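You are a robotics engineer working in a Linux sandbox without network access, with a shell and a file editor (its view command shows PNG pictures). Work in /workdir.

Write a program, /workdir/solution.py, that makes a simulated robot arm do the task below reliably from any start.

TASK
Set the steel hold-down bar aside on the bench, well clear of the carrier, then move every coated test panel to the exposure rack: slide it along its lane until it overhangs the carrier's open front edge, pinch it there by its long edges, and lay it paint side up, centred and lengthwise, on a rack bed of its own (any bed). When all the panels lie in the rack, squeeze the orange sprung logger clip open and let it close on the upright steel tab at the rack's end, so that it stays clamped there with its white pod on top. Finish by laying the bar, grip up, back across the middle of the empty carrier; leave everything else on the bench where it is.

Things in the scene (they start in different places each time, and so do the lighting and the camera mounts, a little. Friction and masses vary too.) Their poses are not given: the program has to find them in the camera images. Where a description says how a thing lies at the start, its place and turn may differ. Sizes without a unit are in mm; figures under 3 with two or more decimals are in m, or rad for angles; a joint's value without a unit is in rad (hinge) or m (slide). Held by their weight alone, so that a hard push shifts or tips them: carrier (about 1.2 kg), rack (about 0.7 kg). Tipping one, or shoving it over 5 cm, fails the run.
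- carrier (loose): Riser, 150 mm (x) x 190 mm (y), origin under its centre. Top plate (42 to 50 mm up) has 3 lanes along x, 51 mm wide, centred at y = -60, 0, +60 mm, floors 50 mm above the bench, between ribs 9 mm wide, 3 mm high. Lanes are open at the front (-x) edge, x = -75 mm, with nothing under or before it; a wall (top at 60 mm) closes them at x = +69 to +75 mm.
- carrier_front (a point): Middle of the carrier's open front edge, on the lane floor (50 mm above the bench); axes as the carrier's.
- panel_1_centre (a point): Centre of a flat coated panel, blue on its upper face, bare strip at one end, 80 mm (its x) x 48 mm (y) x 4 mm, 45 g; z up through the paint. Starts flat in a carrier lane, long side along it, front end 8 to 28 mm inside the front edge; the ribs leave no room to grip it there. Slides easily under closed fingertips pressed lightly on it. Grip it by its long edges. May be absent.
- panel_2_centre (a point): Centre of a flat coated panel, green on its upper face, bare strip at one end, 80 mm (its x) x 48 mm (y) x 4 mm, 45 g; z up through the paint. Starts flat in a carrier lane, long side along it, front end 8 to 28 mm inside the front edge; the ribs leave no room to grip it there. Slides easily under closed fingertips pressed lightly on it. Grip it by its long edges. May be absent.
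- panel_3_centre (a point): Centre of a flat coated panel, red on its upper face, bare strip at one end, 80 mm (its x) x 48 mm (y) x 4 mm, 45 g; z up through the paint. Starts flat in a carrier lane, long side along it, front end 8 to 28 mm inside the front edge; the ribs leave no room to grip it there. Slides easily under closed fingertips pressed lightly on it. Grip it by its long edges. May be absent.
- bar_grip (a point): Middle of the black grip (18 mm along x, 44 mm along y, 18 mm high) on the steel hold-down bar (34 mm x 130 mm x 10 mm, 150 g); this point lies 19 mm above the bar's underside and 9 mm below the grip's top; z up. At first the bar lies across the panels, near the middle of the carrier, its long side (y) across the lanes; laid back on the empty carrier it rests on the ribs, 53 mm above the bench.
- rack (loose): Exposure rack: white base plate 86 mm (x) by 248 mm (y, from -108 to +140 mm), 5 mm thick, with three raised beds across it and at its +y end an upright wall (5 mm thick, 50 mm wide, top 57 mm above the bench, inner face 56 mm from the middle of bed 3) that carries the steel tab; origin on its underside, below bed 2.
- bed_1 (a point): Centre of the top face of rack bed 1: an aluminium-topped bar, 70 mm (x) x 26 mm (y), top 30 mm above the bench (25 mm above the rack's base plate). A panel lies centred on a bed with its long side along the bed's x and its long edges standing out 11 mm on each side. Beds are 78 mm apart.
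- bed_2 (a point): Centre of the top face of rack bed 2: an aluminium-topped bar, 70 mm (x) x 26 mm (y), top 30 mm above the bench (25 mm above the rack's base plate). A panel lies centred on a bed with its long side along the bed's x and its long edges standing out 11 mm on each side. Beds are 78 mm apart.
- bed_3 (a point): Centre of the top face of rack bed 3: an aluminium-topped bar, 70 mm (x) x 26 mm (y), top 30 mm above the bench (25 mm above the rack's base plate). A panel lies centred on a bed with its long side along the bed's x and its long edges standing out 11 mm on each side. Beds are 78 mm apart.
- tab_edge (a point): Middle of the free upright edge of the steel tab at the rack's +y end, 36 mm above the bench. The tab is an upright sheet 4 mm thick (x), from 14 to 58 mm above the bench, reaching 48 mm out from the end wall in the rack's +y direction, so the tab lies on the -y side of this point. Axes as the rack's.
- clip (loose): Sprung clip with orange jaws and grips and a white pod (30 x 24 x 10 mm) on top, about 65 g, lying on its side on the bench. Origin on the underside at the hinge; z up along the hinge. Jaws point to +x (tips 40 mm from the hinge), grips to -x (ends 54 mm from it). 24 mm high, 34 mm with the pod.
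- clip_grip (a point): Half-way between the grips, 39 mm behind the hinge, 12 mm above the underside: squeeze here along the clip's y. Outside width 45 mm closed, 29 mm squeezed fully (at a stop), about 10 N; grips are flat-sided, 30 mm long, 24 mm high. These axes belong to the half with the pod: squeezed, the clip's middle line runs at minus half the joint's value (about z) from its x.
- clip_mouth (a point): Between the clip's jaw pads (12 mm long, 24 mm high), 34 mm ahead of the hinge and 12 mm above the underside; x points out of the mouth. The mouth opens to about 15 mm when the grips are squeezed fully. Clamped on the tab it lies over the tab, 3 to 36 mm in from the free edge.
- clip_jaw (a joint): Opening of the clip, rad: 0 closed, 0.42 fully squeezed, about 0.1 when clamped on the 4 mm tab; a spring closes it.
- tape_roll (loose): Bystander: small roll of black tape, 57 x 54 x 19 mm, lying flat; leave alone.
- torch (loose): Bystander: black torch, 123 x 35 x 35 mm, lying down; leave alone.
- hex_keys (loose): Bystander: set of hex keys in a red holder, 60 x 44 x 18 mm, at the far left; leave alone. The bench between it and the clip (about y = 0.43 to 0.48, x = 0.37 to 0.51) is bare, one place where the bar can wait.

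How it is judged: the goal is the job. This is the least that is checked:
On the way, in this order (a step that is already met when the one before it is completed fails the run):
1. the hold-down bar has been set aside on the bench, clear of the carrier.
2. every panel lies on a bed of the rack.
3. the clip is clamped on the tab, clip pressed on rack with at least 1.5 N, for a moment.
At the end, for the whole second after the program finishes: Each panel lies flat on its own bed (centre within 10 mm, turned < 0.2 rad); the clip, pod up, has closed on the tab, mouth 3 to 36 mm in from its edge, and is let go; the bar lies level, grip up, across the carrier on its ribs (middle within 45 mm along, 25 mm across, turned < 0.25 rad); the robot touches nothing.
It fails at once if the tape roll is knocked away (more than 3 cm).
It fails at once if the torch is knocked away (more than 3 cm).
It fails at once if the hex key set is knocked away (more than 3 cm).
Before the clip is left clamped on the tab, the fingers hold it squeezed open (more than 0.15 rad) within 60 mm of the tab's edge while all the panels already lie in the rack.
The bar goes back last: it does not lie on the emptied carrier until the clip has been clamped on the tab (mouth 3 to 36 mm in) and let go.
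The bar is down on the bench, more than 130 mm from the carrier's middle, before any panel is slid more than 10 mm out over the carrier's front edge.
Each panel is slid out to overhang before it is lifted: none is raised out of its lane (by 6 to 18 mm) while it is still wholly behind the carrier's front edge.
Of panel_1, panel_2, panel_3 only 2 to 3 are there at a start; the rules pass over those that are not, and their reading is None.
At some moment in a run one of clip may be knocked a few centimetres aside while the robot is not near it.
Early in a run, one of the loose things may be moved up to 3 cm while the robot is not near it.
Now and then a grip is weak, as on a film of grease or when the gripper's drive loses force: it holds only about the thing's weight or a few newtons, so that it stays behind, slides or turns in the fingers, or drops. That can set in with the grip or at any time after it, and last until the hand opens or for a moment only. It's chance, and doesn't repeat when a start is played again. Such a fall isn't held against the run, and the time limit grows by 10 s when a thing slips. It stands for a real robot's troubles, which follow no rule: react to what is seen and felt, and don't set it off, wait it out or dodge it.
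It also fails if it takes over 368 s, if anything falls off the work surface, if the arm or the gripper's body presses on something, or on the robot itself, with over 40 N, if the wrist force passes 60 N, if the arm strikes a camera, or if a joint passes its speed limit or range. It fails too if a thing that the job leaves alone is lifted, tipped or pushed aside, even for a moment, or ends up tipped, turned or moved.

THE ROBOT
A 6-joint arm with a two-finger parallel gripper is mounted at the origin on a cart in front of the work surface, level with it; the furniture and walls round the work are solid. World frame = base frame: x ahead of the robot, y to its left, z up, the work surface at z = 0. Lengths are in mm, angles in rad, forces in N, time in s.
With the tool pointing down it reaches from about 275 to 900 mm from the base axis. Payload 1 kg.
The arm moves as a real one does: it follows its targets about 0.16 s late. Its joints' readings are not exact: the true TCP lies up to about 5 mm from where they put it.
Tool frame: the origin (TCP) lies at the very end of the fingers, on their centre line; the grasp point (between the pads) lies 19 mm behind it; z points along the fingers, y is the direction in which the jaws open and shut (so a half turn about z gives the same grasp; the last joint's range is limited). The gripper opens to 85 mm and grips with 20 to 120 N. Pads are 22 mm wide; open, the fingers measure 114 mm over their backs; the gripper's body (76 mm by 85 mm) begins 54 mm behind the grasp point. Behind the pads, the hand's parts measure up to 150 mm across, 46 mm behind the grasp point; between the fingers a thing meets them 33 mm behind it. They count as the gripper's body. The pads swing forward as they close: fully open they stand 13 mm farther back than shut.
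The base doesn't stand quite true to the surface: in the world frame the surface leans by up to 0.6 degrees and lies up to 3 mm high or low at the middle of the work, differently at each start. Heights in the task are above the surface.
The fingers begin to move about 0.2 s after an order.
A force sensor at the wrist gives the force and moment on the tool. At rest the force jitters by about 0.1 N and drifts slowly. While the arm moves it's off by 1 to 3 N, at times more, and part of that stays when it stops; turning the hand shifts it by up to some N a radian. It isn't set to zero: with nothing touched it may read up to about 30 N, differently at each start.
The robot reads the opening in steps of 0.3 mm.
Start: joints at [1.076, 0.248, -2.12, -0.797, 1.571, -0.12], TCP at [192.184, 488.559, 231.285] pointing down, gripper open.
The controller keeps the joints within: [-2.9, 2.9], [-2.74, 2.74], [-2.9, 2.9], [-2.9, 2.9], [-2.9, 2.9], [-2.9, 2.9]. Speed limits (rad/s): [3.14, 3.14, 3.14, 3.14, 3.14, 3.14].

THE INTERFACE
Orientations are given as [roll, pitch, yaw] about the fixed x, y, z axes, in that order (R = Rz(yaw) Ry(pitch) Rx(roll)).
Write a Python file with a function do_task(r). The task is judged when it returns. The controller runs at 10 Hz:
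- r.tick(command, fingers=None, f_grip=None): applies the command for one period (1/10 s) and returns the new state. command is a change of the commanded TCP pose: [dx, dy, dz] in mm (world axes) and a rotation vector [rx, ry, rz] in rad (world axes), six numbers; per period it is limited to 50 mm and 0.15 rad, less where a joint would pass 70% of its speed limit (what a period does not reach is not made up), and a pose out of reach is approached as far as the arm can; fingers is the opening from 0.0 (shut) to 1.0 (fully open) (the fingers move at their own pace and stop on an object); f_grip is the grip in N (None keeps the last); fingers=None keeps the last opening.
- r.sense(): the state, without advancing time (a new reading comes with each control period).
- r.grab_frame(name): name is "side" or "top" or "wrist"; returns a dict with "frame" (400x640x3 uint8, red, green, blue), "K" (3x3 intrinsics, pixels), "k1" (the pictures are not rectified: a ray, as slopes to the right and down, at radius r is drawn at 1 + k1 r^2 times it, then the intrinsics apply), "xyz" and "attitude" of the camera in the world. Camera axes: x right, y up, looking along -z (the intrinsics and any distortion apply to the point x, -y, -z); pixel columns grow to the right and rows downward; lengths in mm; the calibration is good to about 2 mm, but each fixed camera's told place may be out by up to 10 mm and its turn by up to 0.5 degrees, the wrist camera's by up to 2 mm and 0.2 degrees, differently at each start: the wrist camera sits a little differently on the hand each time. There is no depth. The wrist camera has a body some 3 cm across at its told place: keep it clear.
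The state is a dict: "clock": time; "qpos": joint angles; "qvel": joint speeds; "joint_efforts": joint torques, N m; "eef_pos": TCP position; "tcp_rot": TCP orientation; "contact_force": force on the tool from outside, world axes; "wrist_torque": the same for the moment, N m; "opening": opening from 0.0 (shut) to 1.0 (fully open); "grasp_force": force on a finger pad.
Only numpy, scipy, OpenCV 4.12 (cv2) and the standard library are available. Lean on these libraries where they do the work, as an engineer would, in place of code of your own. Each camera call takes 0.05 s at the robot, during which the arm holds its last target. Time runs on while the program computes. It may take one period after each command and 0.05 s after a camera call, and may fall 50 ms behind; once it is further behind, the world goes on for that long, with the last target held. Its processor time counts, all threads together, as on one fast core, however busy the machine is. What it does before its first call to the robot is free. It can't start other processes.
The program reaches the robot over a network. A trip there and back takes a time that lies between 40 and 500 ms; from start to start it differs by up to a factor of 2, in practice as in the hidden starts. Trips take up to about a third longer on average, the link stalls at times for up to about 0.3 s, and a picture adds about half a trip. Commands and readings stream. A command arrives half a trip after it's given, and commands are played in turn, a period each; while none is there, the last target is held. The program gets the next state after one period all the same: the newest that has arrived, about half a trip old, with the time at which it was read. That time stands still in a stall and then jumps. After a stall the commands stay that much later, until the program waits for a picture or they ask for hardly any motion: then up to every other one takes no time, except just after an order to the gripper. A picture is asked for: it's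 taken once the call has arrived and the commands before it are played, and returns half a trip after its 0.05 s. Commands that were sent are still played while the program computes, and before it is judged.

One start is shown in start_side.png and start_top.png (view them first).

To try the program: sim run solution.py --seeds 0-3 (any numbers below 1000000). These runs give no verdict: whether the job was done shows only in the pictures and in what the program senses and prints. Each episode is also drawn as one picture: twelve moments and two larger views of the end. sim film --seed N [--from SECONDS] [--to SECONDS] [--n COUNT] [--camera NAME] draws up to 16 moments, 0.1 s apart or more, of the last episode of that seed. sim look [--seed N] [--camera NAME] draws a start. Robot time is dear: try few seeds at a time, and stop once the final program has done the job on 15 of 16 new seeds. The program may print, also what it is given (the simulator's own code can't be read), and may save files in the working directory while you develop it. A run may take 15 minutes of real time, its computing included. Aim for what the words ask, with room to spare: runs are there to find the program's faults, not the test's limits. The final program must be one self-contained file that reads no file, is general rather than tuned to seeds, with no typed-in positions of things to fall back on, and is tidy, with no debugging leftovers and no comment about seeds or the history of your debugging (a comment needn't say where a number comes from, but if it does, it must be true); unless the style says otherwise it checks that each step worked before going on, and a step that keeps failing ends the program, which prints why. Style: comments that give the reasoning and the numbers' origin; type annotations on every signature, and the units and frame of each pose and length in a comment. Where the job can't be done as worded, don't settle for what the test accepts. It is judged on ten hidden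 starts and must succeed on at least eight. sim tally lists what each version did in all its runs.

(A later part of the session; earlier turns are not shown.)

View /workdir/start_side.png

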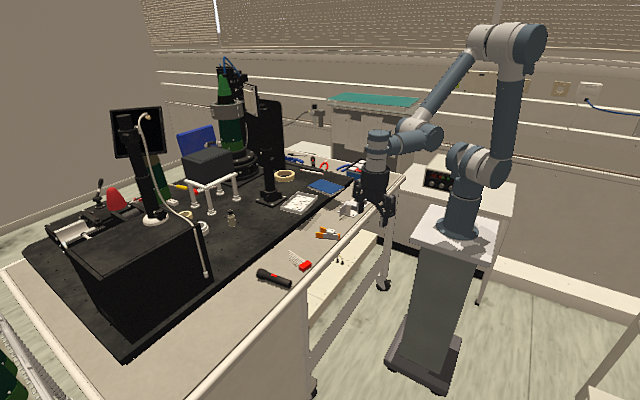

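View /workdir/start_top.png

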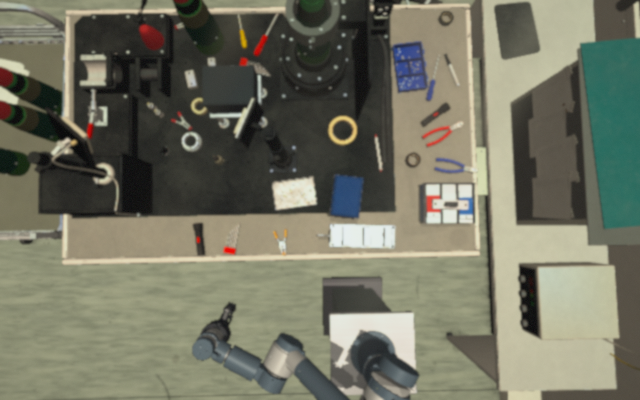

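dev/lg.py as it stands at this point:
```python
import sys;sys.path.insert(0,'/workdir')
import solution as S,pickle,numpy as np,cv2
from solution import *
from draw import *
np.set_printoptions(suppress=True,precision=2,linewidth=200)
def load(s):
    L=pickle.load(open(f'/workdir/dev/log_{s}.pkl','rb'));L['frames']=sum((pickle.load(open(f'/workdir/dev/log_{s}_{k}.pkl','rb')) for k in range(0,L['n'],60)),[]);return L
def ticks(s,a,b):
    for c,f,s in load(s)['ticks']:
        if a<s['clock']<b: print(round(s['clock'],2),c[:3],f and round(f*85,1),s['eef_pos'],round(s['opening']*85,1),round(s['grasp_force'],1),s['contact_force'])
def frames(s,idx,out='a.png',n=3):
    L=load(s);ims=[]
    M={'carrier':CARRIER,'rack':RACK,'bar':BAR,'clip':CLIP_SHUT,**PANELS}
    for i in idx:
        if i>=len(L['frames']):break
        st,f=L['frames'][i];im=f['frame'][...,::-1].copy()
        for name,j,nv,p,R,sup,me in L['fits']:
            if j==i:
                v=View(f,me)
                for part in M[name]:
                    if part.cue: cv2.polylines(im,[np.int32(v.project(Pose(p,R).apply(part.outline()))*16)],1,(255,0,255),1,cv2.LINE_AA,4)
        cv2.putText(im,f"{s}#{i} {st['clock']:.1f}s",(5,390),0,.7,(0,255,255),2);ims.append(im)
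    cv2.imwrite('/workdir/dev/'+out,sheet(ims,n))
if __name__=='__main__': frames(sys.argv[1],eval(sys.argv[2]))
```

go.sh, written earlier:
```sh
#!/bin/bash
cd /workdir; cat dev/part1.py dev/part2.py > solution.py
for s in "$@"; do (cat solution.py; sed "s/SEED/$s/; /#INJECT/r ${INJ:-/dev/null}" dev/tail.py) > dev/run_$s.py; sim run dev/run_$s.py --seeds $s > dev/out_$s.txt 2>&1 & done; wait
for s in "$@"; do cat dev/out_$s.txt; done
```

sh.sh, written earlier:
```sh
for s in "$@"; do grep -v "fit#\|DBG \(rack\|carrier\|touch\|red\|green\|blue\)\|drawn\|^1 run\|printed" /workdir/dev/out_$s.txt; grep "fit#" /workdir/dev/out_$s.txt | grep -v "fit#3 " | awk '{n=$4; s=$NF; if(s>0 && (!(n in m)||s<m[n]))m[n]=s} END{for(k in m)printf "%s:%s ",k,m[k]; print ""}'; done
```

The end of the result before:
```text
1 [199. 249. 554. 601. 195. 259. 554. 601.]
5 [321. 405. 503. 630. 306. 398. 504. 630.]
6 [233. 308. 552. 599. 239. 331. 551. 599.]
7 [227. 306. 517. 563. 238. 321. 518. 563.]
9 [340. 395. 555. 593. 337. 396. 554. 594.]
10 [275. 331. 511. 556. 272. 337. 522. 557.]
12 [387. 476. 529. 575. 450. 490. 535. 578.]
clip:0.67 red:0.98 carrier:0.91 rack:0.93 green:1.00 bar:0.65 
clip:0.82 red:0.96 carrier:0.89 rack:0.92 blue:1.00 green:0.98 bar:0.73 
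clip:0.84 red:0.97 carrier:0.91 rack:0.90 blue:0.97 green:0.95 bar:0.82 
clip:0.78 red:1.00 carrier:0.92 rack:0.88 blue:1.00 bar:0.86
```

```bash
cd /workdir/dev; (cat inj_base.py; echo "FAULTS=[('panel',lambda j,p:nth(j,0) and p[2]>55 and p[1]>j.poses[j.held].p[1]+60,1.8,4),('clip',lambda j,p:p[2]>12,14,5)]") > inj_10.py
(cat inj_base.py; echo "FAULTS=[('panel',lambda j,p:nth(j,0) and p[2]>50,1.8,4),('panel',lambda j,p:nth(j,1) and p[2]>55 and p[1]>j.poses[j.held].p[1]+15,8,4)]") > inj_12.py
(INJ=dev/inj_10.py ./go.sh 10 >/dev/null &  sleep 2; INJ=dev/inj_11.py ./go.sh 11 >/dev/null & sleep 2; INJ=dev/inj_12.py ./go.sh 12 >/dev/null & sleep 2; ./go.sh 13 >/dev/null; wait); bash sh.sh 10 11 12 13
```

```text
seed 10: ran (153.08 s, 8.49 s of it while the program computed)
  peaks (forces smoothed over 0.04 s; joint_speed as a share of its limit): {'wrist_N': 8.0, 'joint_speed': 0.38}
       9.7 s  DBG clip [415.05 291.97  -2.61] 0.97 joint [414.28 292.31   0.59] 0.79
      26.8 s  DBG park [ 361.65  495.65 -113.73 -116.8   286.47  246.52] 510.64759514167383 510.64759514167383 428.64759514167383
      42.8 s  bar aside: done
      51.0 s  counting the panels: done
      74.1 s  DBG in hand [-0.17  0.12  1.45] 0.004 0.95
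      74.7 s  INJECT panel 1.8 at [ 435.12 -119.57   62.42]
      75.6 s  red panel onto the rack: it slipped out of the fingers
      88.1 s  red panel onto the rack: cannot find the red
     100.7 s  red panel onto the rack: cannot find the red
     113.3 s  red panel onto the rack: cannot find the red
     125.8 s  red panel onto the rack: cannot find the red
     138.4 s  red panel onto the rack: cannot find the red
     151.0 s  red panel onto the rack: cannot find the red
     151.4 s  giving up: red panel onto the rack: it keeps failing
red:0.04 carrier:0.90 rack:0.95 green:0.99 bar:0.89 
seed 11: ran (185.23 s, 10.85 s of it while the program computed)
  peaks (forces smoothed over 0.04 s; joint_speed as a share of its limit): {'wrist_N': 22.46, 'joint_speed': 0.39}
       9.5 s  DBG clip [409.4  308.92  -6.76] 0.91 joint [408.64 308.82  -5.55] 0.82
      26.9 s  DBG park [383.54 504.54 -98.86 -87.57 312.56 257.43] 519.5437789361408 519.5437789361408 444.0437789361408
      42.1 s  bar aside: done
      50.4 s  counting the panels: done
      74.0 s  DBG in hand [ 0.21  0.13 -0.2 ] 0.016 0.95
      74.9 s  INJECT panel 8 at [400.37 -31.39  59.11]
      75.4 s  red panel onto the rack: it slipped out of the fingers
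      79.8 s  dragging the red clear
     104.8 s  DBG in hand [-2.93  0.8  -2.61] 0.134 0.77
     109.6 s  red panel onto the rack: the panel did not come up firmly held
     125.0 s  DBG in hand [-2.31  0.44 -2.93] 0.115 0.73
     131.3 s  red panel onto the rack: the panel did not come up firmly held
     146.7 s  DBG in hand [-1.38 -0.04 -3.07] 0.033 0.82
     148.0 s  DBG in hand [-1.33 -0.02 -2.28] 0.057 0.80
     159.9 s  dragging the red clear
     174.0 s  dragging the red clear
     183.7 s  giving up: red panel onto the rack: it keeps failing
red:0.85 carrier:0.85 rack:0.78 green:1.00 bar:0.82 
seed 12: ran (269.12 s, 15.9 s of it while the program computed)
  peaks (forces smoothed over 0.04 s; joint_speed as a share of its limit): {'wrist_N': 18.99, 'joint_speed': 0.42}
      10.1 s  DBG clip [466.24 422.87  -4.35] 0.85 joint [466.38 422.24  -0.98] 0.68
      27.9 s  DBG park [ 501.61  514.5  -117.43  -32.2   370.84  360.13] 529.4973749468957 529.4973749468957 -74.81585406583966
      44.0 s  bar aside: done
      52.2 s  counting the panels: done
      75.1 s  INJECT panel 1.8 at [ 491.49 -190.76   52.44]
      76.2 s  red panel onto the rack: it slipped out of the fingers
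      95.3 s  DBG in hand [ 0.13  0.15 -0.74] 0.029 0.78
      97.9 s  DBG in hand [-0.25  0.29 -1.76] 0.052 0.83
     109.4 s  red panel onto the rack: done
     135.4 s  DBG in hand [-0.24  0.14 -0.44] 0.012 0.95
     135.8 s  INJECT panel 8 at [ 455.12 -290.29   62.1 ]
     136.4 s  blue panel onto the rack: it slipped out of the fingers
     152.5 s  DBG in hand [ 0.06 -0.08 -0.17] 0.008 0.83
     155.2 s  DBG in hand [-0.36  0.07 -1.26] 0.026 0.86
     166.4 s  blue panel onto the rack: done
     169.7 s  red panel onto the rack: done
     177.2 s  DBG clip [475.22 433.47  -3.7 ] -2.179 0.024 depth -122.6 29.0 10.2
     177.2 s  dragging the clip clear
     198.0 s  DBG clip [430.95 464.3   -4.1 ] -2.183 0.016 depth -157.8 -12.1 10.1
     210.4 s  DBG grips 101 101
     217.9 s  DBG down True [21.5  -0.   45.92]
     231.8 s  DBG clip [438.28 292.42  31.68] -1.464 0.015 depth 22.3 0.9 45.9
     231.8 s  clip onto the tab: done
     235.9 s  red panel onto the rack: done
     239.3 s  blue panel onto the rack: done
     266.9 s  bar back: done
clip:0.87 red:0.97 carrier:0.93 rack:0.94 blue:0.99 bar:0.67 
seed 13: ran (234.23 s, 13.37 s of it while the program computed)
  peaks (forces smoothed over 0.04 s; joint_speed as a share of its limit): {'wrist_N': 9.66, 'joint_speed': 0.39}
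       9.7 s  DBG clip [408.93 289.9   -2.4 ] 0.96 joint [408.17 290.15  -1.29] 0.78
      26.7 s  DBG park [346.36 499.36 -60.7  -90.38 310.35 237.36] 515.3559500507477 514.3559500507477 422.85595005074765
      42.5 s  bar aside: done
      50.6 s  counting the panels: done
      74.1 s  DBG in hand [-0.09  0.19  0.99] 0.017 0.93
      76.3 s  DBG in hand [-0.21  0.27  0.03] 0.057 0.92
      87.1 s  red panel onto the rack: done
     113.1 s  DBG in hand [-0.46  0.2   0.54] 0.017 0.92
     115.3 s  DBG in hand [-0.55  0.27 -0.32] 0.058 0.92
     126.3 s  green panel onto the rack: done
     150.6 s  DBG in hand [-0.53  0.21  0.31] 0.013 0.92
     152.7 s  DBG in hand [-0.62  0.19 -0.44] 0.042 0.95
     163.7 s  blue panel onto the rack: done
     170.7 s  DBG clip [415.62 268.76  -1.15] -3.009 0.024 depth -44.2 -58.0 12.9
     183.0 s  DBG grips 101 101
     190.1 s  DBG down True [21.5   0.   46.94]
     203.9 s  DBG clip [440.31 232.92  32.93] -1.545 0.011 depth 22.3 1.4 47.4
     203.9 s  clip onto the tab: done
     232.1 s  bar back: done
clip:0.83 red:0.98 carrier:0.91 rack:0.89 blue:1.00 green:1.00 bar:0.70
```

```bash
cd /workdir/dev; sed -n '/INJECT/,$p' out_11.txt; sed -n '/INJECT/,$p' out_10.txt | head -20; python3 - <<'E'
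from lg import *
for s in (10,11):
    L=load(s);print([(k,round(st['clock'],1)) for k,(st,f) in enumerate(L['frames']) if st['clock']>70])
E
```

```text
      74.9 s  INJECT panel 8 at [400.37 -31.39  59.11]
      75.4 s  red panel onto the rack: it slipped out of the fingers
      79.8 s     fit#19 rack [423.34  36.71  -5.09] yaw 0.004 tilt 0.000 sup 0.86
      79.8 s     fit#19 red [427.38  -4.74   2.83] yaw -0.041 tilt 0.084 sup 0.92
      79.8 s  DBG red bed [  3.86 -41.46 -24.08] -0.045 0.084 carrier [-136.11  218.03    6.32] 0.242 0.085
      79.8 s  dragging the red clear
      86.5 s  DBG touch dz -0.45
      93.5 s     fit#21 rack [423.18  36.73  -5.1 ] yaw 0.004 tilt 0.001 sup 0.86
      93.5 s     fit#21 red [446.96  -5.95   2.41] yaw -0.038 tilt 0.026 sup 0.94
      93.5 s  DBG red bed [ 23.6  -42.79 -24.52] -0.043 0.027 carrier [-116.97  222.33    5.9 ] 0.244 0.027
     104.8 s  DBG in hand [-2.93  0.8  -2.61] 0.134 0.77
     109.6 s  red panel onto the rack: the panel did not come up firmly held
     114.2 s     fit#24 rack [423.73  29.97  -5.11] yaw -0.011 tilt 0.000 sup 0.86
     114.2 s     fit#24 red [448.53  -5.7    2.36] yaw -0.035 tilt 0.045 sup 0.94
     114.2 s  DBG red bed [ 25.18 -35.41 -24.55] -0.024 0.045 carrier [-115.53  223.      5.85] 0.248 0.045
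     125.0 s  DBG in hand [-2.31  0.44 -2.93] 0.115 0.73
     131.3 s  red panel onto the rack: the panel did not come up firmly held
     135.8 s     fit#27 rack [421.81  29.13  -5.12] yaw -0.031 tilt 0.000 sup 0.82
     135.8 s     fit#27 red [450.5  -11.27   2.8 ] yaw 0.099 tilt 0.038 sup 0.98
     135.8 s  DBG red bed [ 29.92 -39.51 -24.09] 0.130 0.038 carrier [-112.08  218.2     6.29] 0.382 0.038
     146.7 s  DBG in hand [-1.38 -0.04 -3.07] 0.033 0.82
     148.0 s  DBG in hand [-1.33 -0.02 -2.28] 0.057 0.80
     159.9 s     fit#31 rack [417.44  16.99  -5.12] yaw -0.075 tilt 0.000 sup 0.80
     159.9 s     fit#31 red [424.2   61.78   2.81] yaw -0.077 tilt 0.035 sup 0.87
     159.9 s  DBG red bed [  3.41  45.17 -24.07] -0.002 0.035 carrier [-157.71  281.02    6.31] 0.206 0.035
     159.9 s  dragging the red clear
     166.8 s  DBG touch dz -1.28
     174.0 s     fit#33 rack [419.22  34.71  -5.13] yaw -0.076 tilt 0.000 sup 0.78
     174.0 s     fit#33 red [426.86  79.82   1.92] yaw -0.077 tilt 0.052 sup 0.85
     174.0 s  DBG red bed [  4.18  45.56 -24.96] -0.000 0.052 carrier [-160.18  299.09    5.43] 0.206 0.052
     174.0 s  dragging the red clear
     180.7 s  DBG touch dz -0.70
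     183.7 s  giving up: red panel onto the rack: it keeps failing
seed 11 drawn, picture: /workdir/pics/film_27_11.png
1 run
      74.7 s  INJECT panel 1.8 at [ 435.12 -119.57   62.42]
      75.6 s  red panel onto the rack: it slipped out of the fingers
      80.0 s     fit#19 rack [463.63  10.99  -1.79] yaw 0.122 tilt 0.000 sup 0.98
      80.0 s     fit#19 red [452.83   5.44  49.17] yaw -0.274 tilt 0.008 sup 0.05
      80.0 s     fit#19 red [452.83   5.44  49.17] yaw -0.274 tilt 0.008 sup 0.05
      81.9 s     fit#20 red [446.91   2.55  48.48] yaw -0.242 tilt 0.001 sup 0.00
      84.3 s     fit#21 red [454.07  -0.03  47.95] yaw -0.236 tilt 0.008 sup 0.07
      88.1 s     fit#22 red [446.91   2.55  48.48] yaw -0.242 tilt 0.001 sup 0.00
      88.1 s  red panel onto the rack: cannot find the red
      92.5 s     fit#24 rack [463.63  11.07  -1.79] yaw 0.122 tilt 0.000 sup 0.98
      92.5 s     fit#24 red [452.47   5.49  47.04] yaw -0.273 tilt 0.015 sup 0.04
      92.5 s     fit#24 red [452.47   5.49  47.04] yaw -0.273 tilt 0.015 sup 0.04
      94.5 s     fit#25 red [446.91   2.55  48.48] yaw -0.242 tilt 0.001 sup 0.00
      96.8 s     fit#26 red [454.08   0.42  48.01] yaw -0.240 tilt 0.008 sup 0.07
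     100.7 s     fit#27 red [446.91   2.55  48.48] yaw -0.242 tilt 0.001 sup 0.00
     100.7 s  red panel onto the rack: cannot find the red
     105.1 s     fit#29 rack [463.62  11.05  -1.79] yaw 0.122 tilt 0.000 sup 0.96
     105.1 s     fit#29 red [452.68   5.61  48.21] yaw -0.275 tilt 0.003 sup 0.04
     105.1 s     fit#29 red [452.68   5.61  48.21] yaw -0.275 tilt 0.003 sup 0.04
     107.1 s     fit#30 red [446.91   2.55  48.48] yaw -0.242 tilt 0.001 sup 0.00
[(17, 74.0), (18, 78.5), (19, 79.9), (20, 81.8), (21, 84.2), (22, 88.0), (23, 91.0), (24, 92.4), (25, 94.4), (26, 96.7), (27, 100.6), (28, 103.5), (29, 105.0), (30, 107.0), (31, 109.3), (32, 113.2), (33, 116.1), (34, 117.5), (35, 119.5), (36, 121.9), (37, 125.7), (38, 128.7), (39, 130.1), (40, 132.1), (41, 134.5), (42, 138.3), (43, 141.3), (44, 142.7), (45, 144.7), (46, 147.0), (47, 150.9)]
[(17, 73.9), (18, 78.2), (19, 79.7), (20, 91.9), (21, 93.4), (22, 104.7), (23, 112.6), (24, 114.0), (25, 124.9), (26, 134.3), (27, 135.7), (28, 146.6), (29, 147.9), (30, 158.4), (31, 159.8), (32, 172.5), (33, 173.9)]
```

```bash
cd /workdir/dev; python3 lg.py 10 '[17,19,21]'; cp a.png b.png; python3 lg.py 11 '[19,21,22,24,25,27,28,29,31]'; python3 -c "
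import cv2,numpy as np
cv2.imwrite('a.png',np.vstack([cv2.imread('b.png'),cv2.imread('a.png')]))"
```

View /workdir/dev/a.png

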